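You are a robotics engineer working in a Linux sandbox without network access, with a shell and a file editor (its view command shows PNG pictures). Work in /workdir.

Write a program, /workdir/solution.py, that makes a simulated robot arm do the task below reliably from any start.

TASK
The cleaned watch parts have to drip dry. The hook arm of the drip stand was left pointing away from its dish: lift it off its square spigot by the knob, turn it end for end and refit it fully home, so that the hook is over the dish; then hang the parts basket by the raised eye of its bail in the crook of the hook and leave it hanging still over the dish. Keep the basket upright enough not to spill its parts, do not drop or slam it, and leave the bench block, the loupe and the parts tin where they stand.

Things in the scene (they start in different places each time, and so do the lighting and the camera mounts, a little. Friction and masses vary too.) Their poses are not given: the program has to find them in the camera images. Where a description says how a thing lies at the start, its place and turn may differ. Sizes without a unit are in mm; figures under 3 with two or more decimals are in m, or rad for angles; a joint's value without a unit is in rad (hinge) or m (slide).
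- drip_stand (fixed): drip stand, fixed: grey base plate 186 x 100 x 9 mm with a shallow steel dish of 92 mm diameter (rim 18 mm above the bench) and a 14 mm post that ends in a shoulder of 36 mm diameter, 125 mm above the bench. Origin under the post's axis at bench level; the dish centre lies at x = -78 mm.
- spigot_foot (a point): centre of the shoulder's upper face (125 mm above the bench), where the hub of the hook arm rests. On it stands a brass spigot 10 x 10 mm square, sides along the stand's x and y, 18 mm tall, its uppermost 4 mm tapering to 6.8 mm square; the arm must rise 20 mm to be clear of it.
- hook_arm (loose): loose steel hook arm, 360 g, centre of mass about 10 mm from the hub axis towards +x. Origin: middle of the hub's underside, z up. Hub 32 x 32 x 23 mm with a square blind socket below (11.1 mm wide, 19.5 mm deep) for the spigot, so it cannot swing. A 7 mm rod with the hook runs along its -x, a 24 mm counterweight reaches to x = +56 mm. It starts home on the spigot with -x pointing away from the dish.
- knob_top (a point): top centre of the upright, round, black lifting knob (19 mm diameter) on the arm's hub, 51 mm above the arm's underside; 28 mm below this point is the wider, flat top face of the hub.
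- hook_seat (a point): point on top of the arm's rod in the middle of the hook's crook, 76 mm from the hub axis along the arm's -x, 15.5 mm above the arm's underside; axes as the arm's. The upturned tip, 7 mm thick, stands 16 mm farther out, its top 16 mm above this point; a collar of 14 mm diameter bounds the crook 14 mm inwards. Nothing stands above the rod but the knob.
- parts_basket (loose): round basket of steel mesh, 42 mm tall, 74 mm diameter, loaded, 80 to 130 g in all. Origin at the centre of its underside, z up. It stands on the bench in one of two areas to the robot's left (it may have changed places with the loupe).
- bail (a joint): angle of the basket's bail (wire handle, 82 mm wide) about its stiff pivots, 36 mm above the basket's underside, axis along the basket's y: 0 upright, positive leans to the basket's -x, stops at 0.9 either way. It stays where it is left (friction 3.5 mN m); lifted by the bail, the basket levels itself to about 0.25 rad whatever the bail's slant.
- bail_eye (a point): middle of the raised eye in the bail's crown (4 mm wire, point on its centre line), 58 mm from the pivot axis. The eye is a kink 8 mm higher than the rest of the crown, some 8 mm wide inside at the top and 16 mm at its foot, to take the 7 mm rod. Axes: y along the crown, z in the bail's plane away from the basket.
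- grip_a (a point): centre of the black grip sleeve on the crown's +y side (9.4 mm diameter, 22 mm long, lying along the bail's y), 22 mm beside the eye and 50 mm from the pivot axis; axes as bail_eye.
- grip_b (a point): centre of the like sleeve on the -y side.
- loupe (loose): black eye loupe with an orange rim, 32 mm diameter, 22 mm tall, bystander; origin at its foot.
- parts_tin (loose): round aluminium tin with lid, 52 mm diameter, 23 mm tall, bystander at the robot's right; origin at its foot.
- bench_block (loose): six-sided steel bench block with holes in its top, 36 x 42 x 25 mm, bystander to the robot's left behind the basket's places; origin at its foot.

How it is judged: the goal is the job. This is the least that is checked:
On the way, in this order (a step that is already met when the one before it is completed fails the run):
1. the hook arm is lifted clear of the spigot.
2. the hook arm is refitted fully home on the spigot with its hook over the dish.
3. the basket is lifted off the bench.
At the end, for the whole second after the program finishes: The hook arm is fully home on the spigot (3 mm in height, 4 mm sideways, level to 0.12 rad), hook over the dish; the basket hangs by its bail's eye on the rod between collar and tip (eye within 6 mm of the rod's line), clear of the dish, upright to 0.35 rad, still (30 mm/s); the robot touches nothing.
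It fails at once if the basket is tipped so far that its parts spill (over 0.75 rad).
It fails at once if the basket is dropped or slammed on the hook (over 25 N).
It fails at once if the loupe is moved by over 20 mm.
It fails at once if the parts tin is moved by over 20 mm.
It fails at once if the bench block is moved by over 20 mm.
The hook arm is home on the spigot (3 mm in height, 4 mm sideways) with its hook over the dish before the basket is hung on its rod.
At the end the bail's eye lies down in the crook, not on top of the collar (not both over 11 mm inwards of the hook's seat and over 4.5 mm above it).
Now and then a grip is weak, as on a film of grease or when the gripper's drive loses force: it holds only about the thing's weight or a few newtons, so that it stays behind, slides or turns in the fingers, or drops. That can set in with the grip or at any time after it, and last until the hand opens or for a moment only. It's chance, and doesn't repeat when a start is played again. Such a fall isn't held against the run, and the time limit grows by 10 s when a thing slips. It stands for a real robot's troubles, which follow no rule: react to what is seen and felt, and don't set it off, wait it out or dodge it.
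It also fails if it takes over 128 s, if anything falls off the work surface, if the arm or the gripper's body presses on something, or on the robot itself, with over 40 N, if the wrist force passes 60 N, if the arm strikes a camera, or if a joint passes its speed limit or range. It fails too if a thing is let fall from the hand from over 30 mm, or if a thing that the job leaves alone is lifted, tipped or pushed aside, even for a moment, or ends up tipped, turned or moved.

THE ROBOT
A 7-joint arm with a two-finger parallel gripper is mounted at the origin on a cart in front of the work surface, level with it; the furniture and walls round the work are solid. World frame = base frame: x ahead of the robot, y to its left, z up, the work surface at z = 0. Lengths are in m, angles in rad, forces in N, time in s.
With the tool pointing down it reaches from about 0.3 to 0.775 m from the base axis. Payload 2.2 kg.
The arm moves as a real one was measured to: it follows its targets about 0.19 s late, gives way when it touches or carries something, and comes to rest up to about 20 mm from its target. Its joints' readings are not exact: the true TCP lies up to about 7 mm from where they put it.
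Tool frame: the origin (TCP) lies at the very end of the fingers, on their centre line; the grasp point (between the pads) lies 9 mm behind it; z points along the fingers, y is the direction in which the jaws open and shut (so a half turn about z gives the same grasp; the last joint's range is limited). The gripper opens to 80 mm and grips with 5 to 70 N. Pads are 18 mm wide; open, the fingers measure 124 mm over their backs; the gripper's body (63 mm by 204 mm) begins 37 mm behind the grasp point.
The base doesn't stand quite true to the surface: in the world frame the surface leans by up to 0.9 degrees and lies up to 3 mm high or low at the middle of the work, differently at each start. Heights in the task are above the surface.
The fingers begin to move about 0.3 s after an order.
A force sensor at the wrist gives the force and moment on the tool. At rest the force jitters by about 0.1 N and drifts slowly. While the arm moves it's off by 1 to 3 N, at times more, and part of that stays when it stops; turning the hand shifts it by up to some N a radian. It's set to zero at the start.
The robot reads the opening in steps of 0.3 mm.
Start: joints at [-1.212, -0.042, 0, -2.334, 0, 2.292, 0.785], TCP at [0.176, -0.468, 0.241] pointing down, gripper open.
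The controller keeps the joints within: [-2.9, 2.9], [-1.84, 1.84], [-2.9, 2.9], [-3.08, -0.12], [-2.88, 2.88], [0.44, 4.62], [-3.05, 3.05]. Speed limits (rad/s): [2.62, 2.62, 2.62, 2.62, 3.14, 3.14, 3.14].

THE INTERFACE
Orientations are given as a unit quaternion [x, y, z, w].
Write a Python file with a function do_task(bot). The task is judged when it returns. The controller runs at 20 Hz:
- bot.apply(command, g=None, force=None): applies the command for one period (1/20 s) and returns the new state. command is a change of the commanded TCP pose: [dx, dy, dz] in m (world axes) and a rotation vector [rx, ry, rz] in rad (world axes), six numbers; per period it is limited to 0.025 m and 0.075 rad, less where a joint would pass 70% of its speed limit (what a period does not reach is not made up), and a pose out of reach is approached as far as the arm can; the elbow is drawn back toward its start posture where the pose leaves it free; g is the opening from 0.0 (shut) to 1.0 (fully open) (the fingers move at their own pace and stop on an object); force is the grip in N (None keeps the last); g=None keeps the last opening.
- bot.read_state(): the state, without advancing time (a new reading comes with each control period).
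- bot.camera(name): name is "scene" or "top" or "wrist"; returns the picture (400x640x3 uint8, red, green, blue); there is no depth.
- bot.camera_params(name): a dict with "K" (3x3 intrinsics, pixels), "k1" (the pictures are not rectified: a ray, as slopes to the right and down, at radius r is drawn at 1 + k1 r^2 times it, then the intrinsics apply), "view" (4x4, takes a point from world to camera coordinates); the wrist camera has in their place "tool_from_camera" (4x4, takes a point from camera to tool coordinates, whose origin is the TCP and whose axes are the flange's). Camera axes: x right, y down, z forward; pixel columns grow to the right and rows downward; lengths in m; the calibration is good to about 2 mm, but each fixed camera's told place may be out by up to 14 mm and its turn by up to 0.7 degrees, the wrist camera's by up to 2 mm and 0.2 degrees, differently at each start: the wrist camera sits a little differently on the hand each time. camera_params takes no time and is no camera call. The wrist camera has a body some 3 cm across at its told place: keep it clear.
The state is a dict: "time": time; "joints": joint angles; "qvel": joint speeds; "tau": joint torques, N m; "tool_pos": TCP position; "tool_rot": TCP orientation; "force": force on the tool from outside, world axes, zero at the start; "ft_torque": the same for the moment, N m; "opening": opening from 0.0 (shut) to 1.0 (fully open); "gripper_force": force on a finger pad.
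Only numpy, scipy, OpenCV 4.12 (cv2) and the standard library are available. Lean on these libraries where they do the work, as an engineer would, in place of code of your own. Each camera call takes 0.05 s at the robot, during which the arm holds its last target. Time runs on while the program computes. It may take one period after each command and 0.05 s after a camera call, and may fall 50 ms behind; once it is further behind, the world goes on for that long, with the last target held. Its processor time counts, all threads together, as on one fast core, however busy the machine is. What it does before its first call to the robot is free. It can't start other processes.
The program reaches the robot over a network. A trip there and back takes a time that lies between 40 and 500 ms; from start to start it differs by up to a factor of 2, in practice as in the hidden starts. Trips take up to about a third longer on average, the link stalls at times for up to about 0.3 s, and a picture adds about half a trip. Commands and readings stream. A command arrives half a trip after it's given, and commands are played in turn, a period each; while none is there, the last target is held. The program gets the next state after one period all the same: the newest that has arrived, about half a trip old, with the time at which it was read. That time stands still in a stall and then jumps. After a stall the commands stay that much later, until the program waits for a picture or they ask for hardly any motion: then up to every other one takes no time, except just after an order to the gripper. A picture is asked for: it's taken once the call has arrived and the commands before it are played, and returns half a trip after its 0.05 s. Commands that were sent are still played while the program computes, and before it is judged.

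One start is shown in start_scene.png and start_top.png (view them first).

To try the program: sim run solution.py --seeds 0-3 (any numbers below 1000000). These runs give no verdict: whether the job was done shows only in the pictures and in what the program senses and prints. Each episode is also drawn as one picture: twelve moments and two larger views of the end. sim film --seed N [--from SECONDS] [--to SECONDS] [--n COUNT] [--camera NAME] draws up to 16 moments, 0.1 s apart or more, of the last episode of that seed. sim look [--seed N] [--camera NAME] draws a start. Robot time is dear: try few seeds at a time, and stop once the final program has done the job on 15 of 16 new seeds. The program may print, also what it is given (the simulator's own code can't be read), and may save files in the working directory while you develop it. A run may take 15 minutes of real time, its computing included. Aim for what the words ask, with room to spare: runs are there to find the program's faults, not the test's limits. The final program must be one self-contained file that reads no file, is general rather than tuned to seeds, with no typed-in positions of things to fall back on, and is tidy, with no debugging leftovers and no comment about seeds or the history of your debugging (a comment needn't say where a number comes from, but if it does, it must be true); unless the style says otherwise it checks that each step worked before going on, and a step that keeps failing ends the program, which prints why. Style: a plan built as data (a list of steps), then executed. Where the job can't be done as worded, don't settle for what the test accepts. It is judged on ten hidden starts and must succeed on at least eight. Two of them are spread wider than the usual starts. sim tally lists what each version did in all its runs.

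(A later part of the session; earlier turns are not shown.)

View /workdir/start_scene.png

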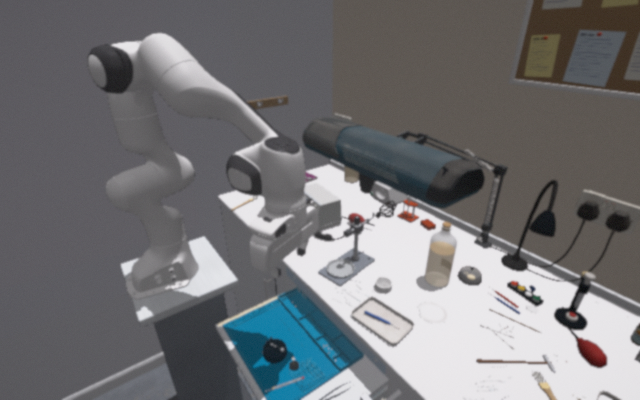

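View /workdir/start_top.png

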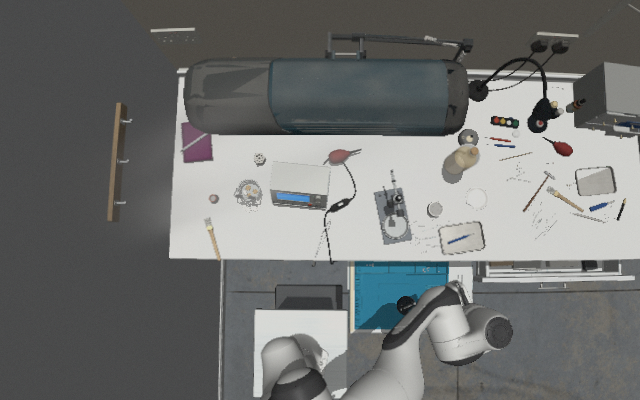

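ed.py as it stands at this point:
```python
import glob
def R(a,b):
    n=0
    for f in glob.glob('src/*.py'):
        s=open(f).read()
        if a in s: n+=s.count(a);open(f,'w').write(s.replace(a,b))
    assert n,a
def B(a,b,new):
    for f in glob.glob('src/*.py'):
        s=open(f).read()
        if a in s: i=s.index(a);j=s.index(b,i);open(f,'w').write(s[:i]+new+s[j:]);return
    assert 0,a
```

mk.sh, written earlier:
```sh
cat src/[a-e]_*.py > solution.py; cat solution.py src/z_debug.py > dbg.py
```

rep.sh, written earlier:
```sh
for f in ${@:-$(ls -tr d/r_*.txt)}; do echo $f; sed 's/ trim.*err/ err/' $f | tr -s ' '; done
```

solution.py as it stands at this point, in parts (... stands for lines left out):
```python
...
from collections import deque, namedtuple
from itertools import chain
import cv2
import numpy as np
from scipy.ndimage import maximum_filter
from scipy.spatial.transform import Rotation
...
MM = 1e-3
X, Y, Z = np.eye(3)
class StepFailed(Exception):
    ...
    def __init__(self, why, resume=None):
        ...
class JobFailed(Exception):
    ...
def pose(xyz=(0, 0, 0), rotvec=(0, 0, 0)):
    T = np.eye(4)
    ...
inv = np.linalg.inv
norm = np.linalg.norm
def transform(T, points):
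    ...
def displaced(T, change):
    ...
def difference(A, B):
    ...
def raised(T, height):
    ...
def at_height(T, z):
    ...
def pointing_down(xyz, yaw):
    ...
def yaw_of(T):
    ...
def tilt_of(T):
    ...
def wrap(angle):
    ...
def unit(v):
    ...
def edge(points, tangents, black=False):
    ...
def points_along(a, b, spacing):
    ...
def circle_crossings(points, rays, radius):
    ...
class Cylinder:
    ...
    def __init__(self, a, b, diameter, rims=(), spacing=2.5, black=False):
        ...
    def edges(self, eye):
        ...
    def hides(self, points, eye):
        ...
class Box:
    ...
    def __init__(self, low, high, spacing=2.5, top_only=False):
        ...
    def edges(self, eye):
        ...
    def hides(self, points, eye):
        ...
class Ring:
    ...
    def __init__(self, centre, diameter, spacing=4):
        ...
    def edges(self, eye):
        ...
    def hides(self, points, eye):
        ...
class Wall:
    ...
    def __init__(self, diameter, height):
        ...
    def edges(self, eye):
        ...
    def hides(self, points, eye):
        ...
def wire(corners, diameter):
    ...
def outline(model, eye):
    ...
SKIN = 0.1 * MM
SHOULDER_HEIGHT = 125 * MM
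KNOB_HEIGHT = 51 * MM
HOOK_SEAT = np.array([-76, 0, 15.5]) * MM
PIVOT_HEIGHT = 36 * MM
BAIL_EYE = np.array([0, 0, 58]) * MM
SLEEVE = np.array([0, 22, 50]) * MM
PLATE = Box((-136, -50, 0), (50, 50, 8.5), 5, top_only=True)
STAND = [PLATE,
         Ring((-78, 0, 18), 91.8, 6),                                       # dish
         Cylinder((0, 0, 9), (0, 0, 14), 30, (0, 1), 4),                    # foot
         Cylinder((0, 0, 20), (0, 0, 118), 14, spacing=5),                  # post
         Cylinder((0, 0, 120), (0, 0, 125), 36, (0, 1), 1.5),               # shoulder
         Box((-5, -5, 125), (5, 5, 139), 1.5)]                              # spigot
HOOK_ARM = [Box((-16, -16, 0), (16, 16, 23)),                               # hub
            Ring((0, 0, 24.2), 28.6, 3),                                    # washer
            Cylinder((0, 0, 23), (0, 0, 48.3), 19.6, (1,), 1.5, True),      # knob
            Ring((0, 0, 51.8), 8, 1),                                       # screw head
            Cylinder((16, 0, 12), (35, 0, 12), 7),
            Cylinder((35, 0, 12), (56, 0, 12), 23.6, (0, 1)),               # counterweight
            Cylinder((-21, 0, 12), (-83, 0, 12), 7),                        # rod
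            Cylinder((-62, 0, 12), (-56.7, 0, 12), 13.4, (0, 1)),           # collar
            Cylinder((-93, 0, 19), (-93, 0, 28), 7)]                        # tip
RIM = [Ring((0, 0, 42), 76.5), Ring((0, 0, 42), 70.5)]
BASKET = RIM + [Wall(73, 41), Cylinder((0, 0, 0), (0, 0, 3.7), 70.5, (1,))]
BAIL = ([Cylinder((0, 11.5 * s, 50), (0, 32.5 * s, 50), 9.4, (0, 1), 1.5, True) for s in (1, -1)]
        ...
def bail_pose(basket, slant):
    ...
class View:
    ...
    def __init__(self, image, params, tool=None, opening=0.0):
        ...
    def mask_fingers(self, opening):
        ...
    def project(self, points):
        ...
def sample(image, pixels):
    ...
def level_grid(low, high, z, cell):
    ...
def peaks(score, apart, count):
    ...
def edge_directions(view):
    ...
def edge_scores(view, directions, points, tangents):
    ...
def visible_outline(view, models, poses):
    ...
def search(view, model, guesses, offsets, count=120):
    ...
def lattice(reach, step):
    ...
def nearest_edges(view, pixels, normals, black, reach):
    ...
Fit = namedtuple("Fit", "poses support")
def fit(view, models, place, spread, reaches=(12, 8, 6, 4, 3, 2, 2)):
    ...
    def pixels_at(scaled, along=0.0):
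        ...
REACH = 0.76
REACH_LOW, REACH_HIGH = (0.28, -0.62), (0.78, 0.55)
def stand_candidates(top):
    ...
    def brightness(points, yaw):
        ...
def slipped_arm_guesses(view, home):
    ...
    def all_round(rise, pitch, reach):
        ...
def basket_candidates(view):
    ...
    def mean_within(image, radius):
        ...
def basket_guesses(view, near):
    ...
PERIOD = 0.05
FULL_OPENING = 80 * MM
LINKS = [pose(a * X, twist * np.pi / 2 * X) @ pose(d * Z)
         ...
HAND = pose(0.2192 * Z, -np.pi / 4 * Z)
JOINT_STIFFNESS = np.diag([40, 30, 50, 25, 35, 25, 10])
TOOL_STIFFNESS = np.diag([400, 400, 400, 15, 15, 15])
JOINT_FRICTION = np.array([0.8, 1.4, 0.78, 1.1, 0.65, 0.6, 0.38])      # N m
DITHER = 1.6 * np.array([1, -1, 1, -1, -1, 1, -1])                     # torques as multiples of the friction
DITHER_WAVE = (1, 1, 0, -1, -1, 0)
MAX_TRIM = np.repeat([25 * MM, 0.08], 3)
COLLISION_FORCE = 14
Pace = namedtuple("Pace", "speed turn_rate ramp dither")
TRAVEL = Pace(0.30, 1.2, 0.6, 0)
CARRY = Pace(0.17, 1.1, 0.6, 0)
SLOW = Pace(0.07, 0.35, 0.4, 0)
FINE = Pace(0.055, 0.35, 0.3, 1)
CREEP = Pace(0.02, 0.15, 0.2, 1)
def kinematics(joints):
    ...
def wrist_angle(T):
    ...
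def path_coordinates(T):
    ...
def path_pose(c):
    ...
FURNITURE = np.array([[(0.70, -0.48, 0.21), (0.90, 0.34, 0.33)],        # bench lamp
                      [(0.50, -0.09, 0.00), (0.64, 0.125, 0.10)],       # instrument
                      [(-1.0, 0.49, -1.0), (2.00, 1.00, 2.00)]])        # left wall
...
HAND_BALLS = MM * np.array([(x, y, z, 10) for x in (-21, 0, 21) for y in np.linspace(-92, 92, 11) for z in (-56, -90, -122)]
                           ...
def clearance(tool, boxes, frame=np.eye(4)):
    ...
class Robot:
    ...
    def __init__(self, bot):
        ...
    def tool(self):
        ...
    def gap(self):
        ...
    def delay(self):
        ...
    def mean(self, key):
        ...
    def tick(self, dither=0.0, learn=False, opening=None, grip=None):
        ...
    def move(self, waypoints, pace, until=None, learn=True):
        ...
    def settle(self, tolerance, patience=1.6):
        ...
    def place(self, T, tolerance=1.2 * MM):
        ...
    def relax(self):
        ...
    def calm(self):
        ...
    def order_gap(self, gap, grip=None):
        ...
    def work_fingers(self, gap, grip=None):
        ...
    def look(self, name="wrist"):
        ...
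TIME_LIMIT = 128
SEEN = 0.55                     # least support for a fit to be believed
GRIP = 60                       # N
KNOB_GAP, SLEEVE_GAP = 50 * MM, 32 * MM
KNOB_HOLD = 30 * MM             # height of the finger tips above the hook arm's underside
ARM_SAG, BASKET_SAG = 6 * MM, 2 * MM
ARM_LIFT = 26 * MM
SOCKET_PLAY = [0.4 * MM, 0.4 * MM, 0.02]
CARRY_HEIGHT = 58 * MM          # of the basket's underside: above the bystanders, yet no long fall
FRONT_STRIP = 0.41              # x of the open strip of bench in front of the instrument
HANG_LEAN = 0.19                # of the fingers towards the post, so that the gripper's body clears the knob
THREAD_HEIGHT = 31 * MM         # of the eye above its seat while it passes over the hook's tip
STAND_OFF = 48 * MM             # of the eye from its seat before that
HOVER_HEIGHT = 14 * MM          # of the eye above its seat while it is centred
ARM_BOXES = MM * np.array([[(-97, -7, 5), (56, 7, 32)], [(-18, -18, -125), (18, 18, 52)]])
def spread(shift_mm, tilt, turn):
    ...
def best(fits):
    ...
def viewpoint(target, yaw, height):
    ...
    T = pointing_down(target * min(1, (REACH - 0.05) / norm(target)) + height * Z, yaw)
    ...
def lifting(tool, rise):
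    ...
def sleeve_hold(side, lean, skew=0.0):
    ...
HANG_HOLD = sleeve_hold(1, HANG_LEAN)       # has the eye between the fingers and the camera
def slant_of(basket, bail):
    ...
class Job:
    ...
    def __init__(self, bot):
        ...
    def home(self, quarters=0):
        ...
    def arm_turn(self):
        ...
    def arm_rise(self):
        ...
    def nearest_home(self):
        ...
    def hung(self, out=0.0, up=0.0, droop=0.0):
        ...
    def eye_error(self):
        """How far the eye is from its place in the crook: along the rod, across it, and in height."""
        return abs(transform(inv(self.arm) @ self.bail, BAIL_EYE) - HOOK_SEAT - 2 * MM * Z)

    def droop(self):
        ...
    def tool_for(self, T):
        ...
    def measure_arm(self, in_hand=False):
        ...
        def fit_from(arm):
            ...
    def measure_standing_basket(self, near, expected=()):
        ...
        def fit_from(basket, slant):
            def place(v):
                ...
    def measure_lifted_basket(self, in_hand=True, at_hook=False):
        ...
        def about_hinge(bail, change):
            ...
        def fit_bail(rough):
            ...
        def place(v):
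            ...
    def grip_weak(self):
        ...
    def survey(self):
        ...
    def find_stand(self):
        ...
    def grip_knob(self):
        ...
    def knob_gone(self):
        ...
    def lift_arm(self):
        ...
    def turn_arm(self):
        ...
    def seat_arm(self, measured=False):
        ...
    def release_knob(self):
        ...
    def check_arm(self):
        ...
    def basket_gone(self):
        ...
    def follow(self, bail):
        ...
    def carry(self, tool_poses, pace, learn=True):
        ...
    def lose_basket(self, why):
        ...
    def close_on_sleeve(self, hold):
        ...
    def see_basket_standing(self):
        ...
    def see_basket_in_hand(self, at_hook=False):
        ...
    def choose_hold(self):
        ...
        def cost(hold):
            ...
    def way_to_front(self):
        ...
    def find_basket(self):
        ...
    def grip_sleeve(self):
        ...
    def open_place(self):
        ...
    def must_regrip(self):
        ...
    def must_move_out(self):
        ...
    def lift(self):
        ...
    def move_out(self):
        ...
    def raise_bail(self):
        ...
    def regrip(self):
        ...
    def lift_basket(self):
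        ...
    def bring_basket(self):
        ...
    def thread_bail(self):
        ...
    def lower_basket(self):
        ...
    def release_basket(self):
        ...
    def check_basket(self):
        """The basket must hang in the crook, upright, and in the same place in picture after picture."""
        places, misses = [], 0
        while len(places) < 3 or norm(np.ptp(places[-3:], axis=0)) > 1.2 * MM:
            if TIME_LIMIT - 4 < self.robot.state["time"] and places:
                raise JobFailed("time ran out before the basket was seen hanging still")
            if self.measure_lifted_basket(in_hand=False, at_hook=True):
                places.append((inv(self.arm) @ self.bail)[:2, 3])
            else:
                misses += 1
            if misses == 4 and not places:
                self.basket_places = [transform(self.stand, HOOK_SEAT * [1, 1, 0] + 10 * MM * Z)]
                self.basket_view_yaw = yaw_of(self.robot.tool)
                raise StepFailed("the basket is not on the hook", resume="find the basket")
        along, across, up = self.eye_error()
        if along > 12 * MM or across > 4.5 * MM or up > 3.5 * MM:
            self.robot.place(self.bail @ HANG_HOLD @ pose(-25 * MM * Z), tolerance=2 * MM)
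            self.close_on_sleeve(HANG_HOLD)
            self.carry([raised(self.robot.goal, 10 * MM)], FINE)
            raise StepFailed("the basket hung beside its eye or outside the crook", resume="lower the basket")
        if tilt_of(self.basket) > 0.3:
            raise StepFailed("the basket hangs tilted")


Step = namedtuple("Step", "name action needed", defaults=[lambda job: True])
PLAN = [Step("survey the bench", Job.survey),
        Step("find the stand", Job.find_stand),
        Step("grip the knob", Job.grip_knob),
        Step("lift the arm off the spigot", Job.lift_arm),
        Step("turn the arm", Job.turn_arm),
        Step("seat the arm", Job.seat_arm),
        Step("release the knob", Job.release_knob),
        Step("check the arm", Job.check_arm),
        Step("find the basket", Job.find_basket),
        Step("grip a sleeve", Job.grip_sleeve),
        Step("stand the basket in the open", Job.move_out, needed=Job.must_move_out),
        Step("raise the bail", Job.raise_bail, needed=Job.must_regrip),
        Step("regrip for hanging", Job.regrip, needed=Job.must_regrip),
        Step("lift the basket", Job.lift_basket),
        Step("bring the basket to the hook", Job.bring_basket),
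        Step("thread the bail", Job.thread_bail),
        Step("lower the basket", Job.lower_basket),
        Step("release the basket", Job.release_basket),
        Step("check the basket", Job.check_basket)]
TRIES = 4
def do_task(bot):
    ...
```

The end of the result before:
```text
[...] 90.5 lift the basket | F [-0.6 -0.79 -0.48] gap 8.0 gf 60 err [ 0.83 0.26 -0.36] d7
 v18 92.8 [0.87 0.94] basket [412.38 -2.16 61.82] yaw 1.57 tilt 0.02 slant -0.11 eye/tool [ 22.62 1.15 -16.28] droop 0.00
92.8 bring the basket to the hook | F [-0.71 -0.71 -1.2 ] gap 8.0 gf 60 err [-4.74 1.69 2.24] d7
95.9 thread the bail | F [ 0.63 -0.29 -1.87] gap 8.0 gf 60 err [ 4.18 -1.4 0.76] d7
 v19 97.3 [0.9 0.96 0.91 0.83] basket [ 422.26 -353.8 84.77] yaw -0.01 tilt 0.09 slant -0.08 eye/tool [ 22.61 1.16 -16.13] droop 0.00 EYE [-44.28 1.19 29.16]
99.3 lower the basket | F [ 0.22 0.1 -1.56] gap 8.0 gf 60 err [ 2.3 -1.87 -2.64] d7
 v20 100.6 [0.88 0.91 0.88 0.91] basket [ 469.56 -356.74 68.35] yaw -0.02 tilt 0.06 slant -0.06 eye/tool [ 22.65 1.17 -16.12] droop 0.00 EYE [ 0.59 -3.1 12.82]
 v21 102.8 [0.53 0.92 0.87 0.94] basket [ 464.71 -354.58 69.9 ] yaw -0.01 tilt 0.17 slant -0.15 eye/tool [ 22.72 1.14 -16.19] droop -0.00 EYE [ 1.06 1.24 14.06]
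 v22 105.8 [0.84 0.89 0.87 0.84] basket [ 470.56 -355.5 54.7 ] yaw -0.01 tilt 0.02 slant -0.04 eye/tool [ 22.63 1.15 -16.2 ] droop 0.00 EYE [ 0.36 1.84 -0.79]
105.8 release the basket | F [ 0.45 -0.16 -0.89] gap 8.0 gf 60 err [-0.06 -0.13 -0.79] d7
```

```bash
cd /workdir; for k in 34173 55007 38999; do sh rep.sh d/r_$k.txt | sed -n '/grip the knob/,/find the b/p' | cut -c1-150;echo; done;  sh rep.sh d/r_38999.txt | sed -n '/81.6 rel/,$p' | cut -c1-170
```

```text
3.5 grip the knob | F [ 0.36 0.18 -0.06] gap 50.0 gf 0 err [1.3 0.45 3.42] d8
 v2 6.9 [0.87 0.95] arm [-0.14 -0.14 0.6 ] yaw 3.140 tilt 0.015 held [-3.09 3.13 66.69] stand [ 527.52 -300.61 -3.74] -0.18
9.8 lift the arm off the spigot | F [-1.04 0.77 1.11] gap 17.7 gf 60 err [0.01 0. 0.01] d8
 v3 12.3 [0.88 0.93] arm [-0.08 -1.53 24.63] yaw 3.141 tilt 0.013 held [-2.64 -0.04 29.07] stand [ 528.45 -298.99 -3.93] -0.18
12.3 turn the arm | F [ 0.12 0.37 -3.6 ] gap 17.7 gf 60 err [0.62 1.16 2.09] d8
16.9 seat the arm | F [ 0.31 0.07 -3.5 ] gap 17.7 gf 60 err [-1.05 0.07 -0.21] d8
 v4 17.7 [0.86 0.93] arm [-0.83 1.99 22.01] yaw 0.004 tilt 0.015 held [-2.54 -0.23 28.98] stand [ 528.84 -298.88 -3.54] -0.18
 v5 20.2 [0.86 0.94] arm [-1.07 -1.85 20.41] yaw -0.002 tilt 0.002 held [-2.55 -0.25 28.98] stand [ 530.58 -295.52 -3.37] -0.18
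 v6 22.0 [0.85 0.92] arm [ 0.25 1.69 19.41] yaw 0.004 tilt 0.002 held [-2.54 -0.27 28.96] stand [ 529.68 -297.19 -3.28] -0.18
 v7 23.9 [0.86 0.93] arm [ 0.04 -0.82 19.31] yaw 0.001 tilt 0.001 held [-2.56 -0.25 29.02] stand [ 529.72 -297.22 -3.25] -0.18
 v8 26.8 [0.79 0.93] arm [ 0.92 -0.8 -0.26] yaw -0.001 tilt 0.006 held [-2.64 -0.33 29.01] stand [ 530.14 -296.15 -2.65] -0.18
26.8 release the knob | F [-1.26 1.28 1.06] gap 17.7 gf 60 err [-0.53 -0.38 -8.32] d8
29.5 check the arm | F [-0.08 0.15 -0.04] gap 50.0 gf 0 err [-4.18 2.28 -0.14] d8
 v9 30.0 [0.87 0.93] arm [ 1.47 0.71 -1.73] yaw 0.001 tilt 0.018 held [-0.92 -7.18 76.14] stand [ 530.37 -296.35 -1.52] -0.18
30.0 find the basket | F [-0.12 0.11 -0.16] gap 50.0 gf 0 err [-4. 2.17 -0.05] d8

3.5 grip the knob | F [1.1 0.15 0.24] gap 50.0 gf 0 err [1.24 0.58 3.4 ] d7
 v2 6.7 [0.91 0.98] arm [-1.3 -1.77 1.44] yaw 3.137 tilt 0.022 held [-4.06 2.37 66.83] stand [ 545.93 -359.06 4.68] -0.01
!!! the fingers did not close firmly on the knob
12.3 grip the knob | F [0.37 0.11 0.1 ] gap 50.0 gf 0 err [-2.96 3.11 4.71] d7
 v3 14.7 [0.92 0.98] arm [-1.63 -2.22 1.37] yaw 3.140 tilt 0.026 held [ 0.88 1.03 67.4 ] stand [ 545.56 -359.78 4.91] -0.02
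17.8 lift the arm off the spigot | F [ 1.95 0.05 -0.52] gap 17.7 gf 60 err [-0. -0. -0.] d7
 v4 20.0 [0.92 0.92] arm [-0.82 0.56 25.46] yaw 3.141 tilt 0.018 held [-0.91 1.74 29.68] stand [ 545.21 -360.29 5.28] -0.02
20.0 turn the arm | F [ 0.62 -0.41 -3.74] gap 17.7 gf 60 err [ 0.18 -0.28 1.65] d7
24.7 seat the arm | F [-0.73 -2.15 -3.69] gap 17.7 gf 60 err [ 0.22 -0.37 -0.19] d7
 v5 25.6 [0.93 0.92] arm [-4.4 2.07 21.5 ] yaw 0.003 tilt 0.005 held [-0.78 1.62 29.67] stand [ 548.87 -359.27 5.62] -0.02
 v6 28.4 [0.92 0.92] arm [-1.27 -0.61 19.57] yaw -0.001 tilt 0.001 held [-0.76 1.62 29.65] stand [ 550.36 -357.06 6.12] -0.02
 v7 30.1 [0.91 0.9 ] arm [ 0.15 0.39 19.6 ] yaw -0.000 tilt 0.004 held [-0.8 1.61 29.63] stand [ 550.62 -356.58 5.98] -0.02
 v8 33.0 [0.91 0.9 ] arm [0.51 0.19 0.03] yaw 0.004 tilt 0.007 held [-0.83 1.47 29.65] stand [ 549.79 -357.71 6.33] -0.02
33.0 release the knob | F [-1.86 -2.19 0.78] gap 17.7 gf 60 err [ 0.49 0.83 -8.39] d7
35.5 check the arm | F [-0.59 -1.95 -0.03] gap 50.0 gf 0 err [-3.23 2.32 -0.56] d7
 v9 36.0 [0.91 0.98] arm [ 0.44 1.01 -0.47] yaw 0.005 tilt 0.017 held [ 2.35 -3.84 76.62] stand [ 549.8 -358.05 6.55] -0.02
36.0 find the basket | F [-0.59 -1.95 0.04] gap 50.0 gf 0 err [-3.03 2.19 -0.46] d7

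3.4 grip the knob | F [ 0.98 0.41 -0.03] gap 50.0 gf 0 err [1.11 0.2 3.28] d8
 v2 6.8 [0.9 0.97] arm [-0.88 -0.45 1.35] yaw 3.139 tilt 0.011 held [-5.04 2.45 66.75] stand [ 529.95 -364.09 1.96] 0.03
9.8 lift the arm off the spigot | F [-0.05 -0.15 -0.44] gap 17.7 gf 60 err [0. 0. 0.01] d8
 v3 12.6 [0.9 0.92] arm [-0.13 -0.65 25.84] yaw 3.139 tilt 0.012 held [ 0.44 0.47 28.8 ] stand [ 529.26 -365.33 2.63] 0.03
12.6 turn the arm | F [ 0.1 0. -3.3] gap 17.7 gf 60 err [ 0.17 -0.13 1.18] d8
17.8 seat the arm | F [ 0.45 -1.98 -3.5 ] gap 17.7 gf 60 err [0.63 0.33 1.21] d8
 v4 18.6 [0.92 0.91] arm [-0.83 2.73 23.16] yaw 0.002 tilt 0.009 held [ 0.48 0.32 28.91] stand [ 530.44 -366.3 3.21] 0.03
 v5 20.6 [0.92 0.88] arm [ 0.79 1.22 21.75] yaw 0.006 tilt 0.001 held [ 0.52 0.35 28.82] stand [ 529.5 -367.65 3.26] 0.02
 v6 22.5 [0.93 0.9 ] arm [-0.33 -0.82 20.5 ] yaw 0.002 tilt 0.001 held [ 0.52 0.35 28.82] stand [ 529.6 -367.48 3.36] 0.02
 v7 25.4 [0.92 0.9 ] arm [ 0.32 -0.48 0.27] yaw 0.000 tilt 0.003 held [ 0.55 0.25 28.85] stand [ 530.44 -365.98 3.44] 0.02
25.4 release the knob | F [-0.29 -0.97 0.77] gap 17.7 gf 60 err [-0.9 -1.14 -8.39] d8
28.1 check the arm | F [ 0.49 -2.4 0.55] gap 50.0 gf 0 err [-3.42 2.39 -0.38] d8
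 v8 28.6 [0.89 0.97] arm [ 1.01 -0.49 -0.48] yaw -0.001 tilt 0.014 held [ 3.59 -5.67 76.41] stand [ 530.42 -366.41 3.83] 0.02
28.6 find the basket | F [ 0.42 -2.35 0.37] gap 50.0 gf 0 err [-3.24 2.29 -0.28] d8

81.6 release the basket | F [-0.11 0.63 0.06] gap 0.6 gf 0 err [ 0.58 -1.61 -0.11] d8
83.8 check the basket | F [0.08 0.28 0.38] gap 32.0 gf 0 err [-3.52 4.14 5.94] d8
 v18 84.7 [0.52 0.85 0.91 0.92] basket [ 455. -359.49 46.99] yaw 0.03 tilt 0.04 slant -0.05 eye/tool [25.34 -3.3 31.73] droop 0.05 EYE [ 1.86 0.34 -4.7 ]
 v19 85.4 [0.54 0.86 0.91 0.9 ] basket [ 455.58 -358.15 46.15] yaw 0.04 tilt 0.06 slant -0.04 eye/tool [25.53 -3.23 32.66] droop 0.06 EYE [ 2.08 0.69 -5.52]
 v20 86.1 [0.54 0.84 0.92 0.91] basket [ 455.45 -357.86 46.36] yaw 0.04 tilt 0.06 slant -0.05 eye/tool [25.7 -3.2 32.47] droop 0.07 EYE [ 1.99 0.48 -5.29]
 v21 86.7 [0.48 0.86 0.91 0.89] basket [ 469.56 -356.93 48.92] yaw 0.01 tilt 0.40 slant 0.34 eye/tool [25.69 -3.18 32.7 ] droop 0.07 EYE [ 1.98 0.48 -5.46]
!!! the basket hung beside its eye or outside the crook
92.3 lower the basket | F [ 0.17 0.06 -0.87] gap 8.0 gf 60 err [-1.41 -0.15 4.18] d8
 v22 93.6 [0.79 0.97 0.88 0.85] basket [ 450.23 -363.9 59.37] yaw 0.02 tilt 0.03 slant -0.04 eye/tool [ 22.65 -1.08 -21.41] droop -0.07 EYE [0.65 0.18 8.06]
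 v23 96.6 [0.74 0.93 0.9 0.85] basket [ 449.11 -364.85 50.33] yaw 0.03 tilt 0.03 slant -0.04 eye/tool [ 22.67 -1. -21.58] droop -0.07 EYE [-0.17 1.12 -0.84]
96.6 release the basket | F [-0.15 0.11 0.14] gap 8.0 gf 60 err [ 0.19 0.16 -0.37] d8
99.5 check the basket | F [ 0.26 -0.03 0.55] gap 32.0 gf 0 err [-2.91 1.53 -0.09] d8
 v24 100.3 [0.7 0.83 0.92 0.92] basket [ 457.45 -367.01 49.42] yaw 0.03 tilt 0.14 slant 0.10 eye/tool [22.62 -1.79 31.61] droop -0.02 EYE [ 0.33 1.59 -2.39]
 v25 101.0 [0.86 0.92 0.92 0.93] basket [ 451.89 -367.68 50.62] yaw 0.03 tilt 0.03 slant -0.01 eye/tool [22.44 -2.1 30.08] droop -0.03 EYE [-0.23 1.12 -0.86]
 v26 101.7 [0.87 0.89 0.91 0.94] basket [ 450.68 -367.67 50.56] yaw 0.03 tilt 0.03 slant -0.01 eye/tool [22.38 -2.18 30.15] droop -0.03 EYE [-0.15 1.23 -0.85]
 v27 102.4 [0.88 0.91 0.91 0.93] basket [ 449.89 -368.08 50.93] yaw 0.02 tilt 0.05 slant -0.05 eye/tool [22.55 -2.06 29.78] droop -0.03 EYE [-0.33 1.06 -0.53]
```

```bash
cd /workdir; cat > e3.py <<'E'
from ed import *
R('''along the rod, across it, and in height."""
        return abs(transform(inv(self.arm) @ self.bail, BAIL_EYE) - HOOK_SEAT - 2 * MM * Z)
''','''along the rod, across it, and above it."""
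        along, across, up = transform(inv(self.arm) @ self.bail, BAIL_EYE) - HOOK_SEAT - 2 * MM * Z
        return abs(along), abs(across), up
''')
R("or up > 3.5 * MM:","or not -8 * MM < up < 3.5 * MM:")
E
python3 e3.py; sh mk.sh; python3 -m pyflakes solution.py; awk 'length>120{print FILENAME": "FNR": "length": "$0}' solution.py; python3 - <<'E'
import re,collections
s=open('/workdir/solution.py').read();c=collections.Counter(re.findall(r'\w+',s))
print([n for n in set(re.findall(r'(?:def|class) (\w+)',s)+re.findall(r'\b[A-Z_]{3,}\b',s)+re.findall(r'self\.(\w+)',s)) if c[n]<2])
E
grep -n -i 'seed\|debug\|open(' solution.py
```

```text
solution.py: 460: 128:     grid = np.array([level_grid(near - 45 * MM, near + 45 * MM, near[2] + dz, 1.5 * MM) for dz in (-4 * MM, 0, 4 * MM, 8 * MM)])
solution.py: 537: 124: HAND_BALLS = MM * np.array([(x, y, z, 10) for x in (-21, 0, 21) for y in np.linspace(-92, 92, 11) for z in (-56, -90, -122)]
['do_task', 'BORDER_REPLICATE', 'INTER_LINEAR', 'ZYX', 'MORPH_ELLIPSE', 'MORPH_GRADIENT']
```

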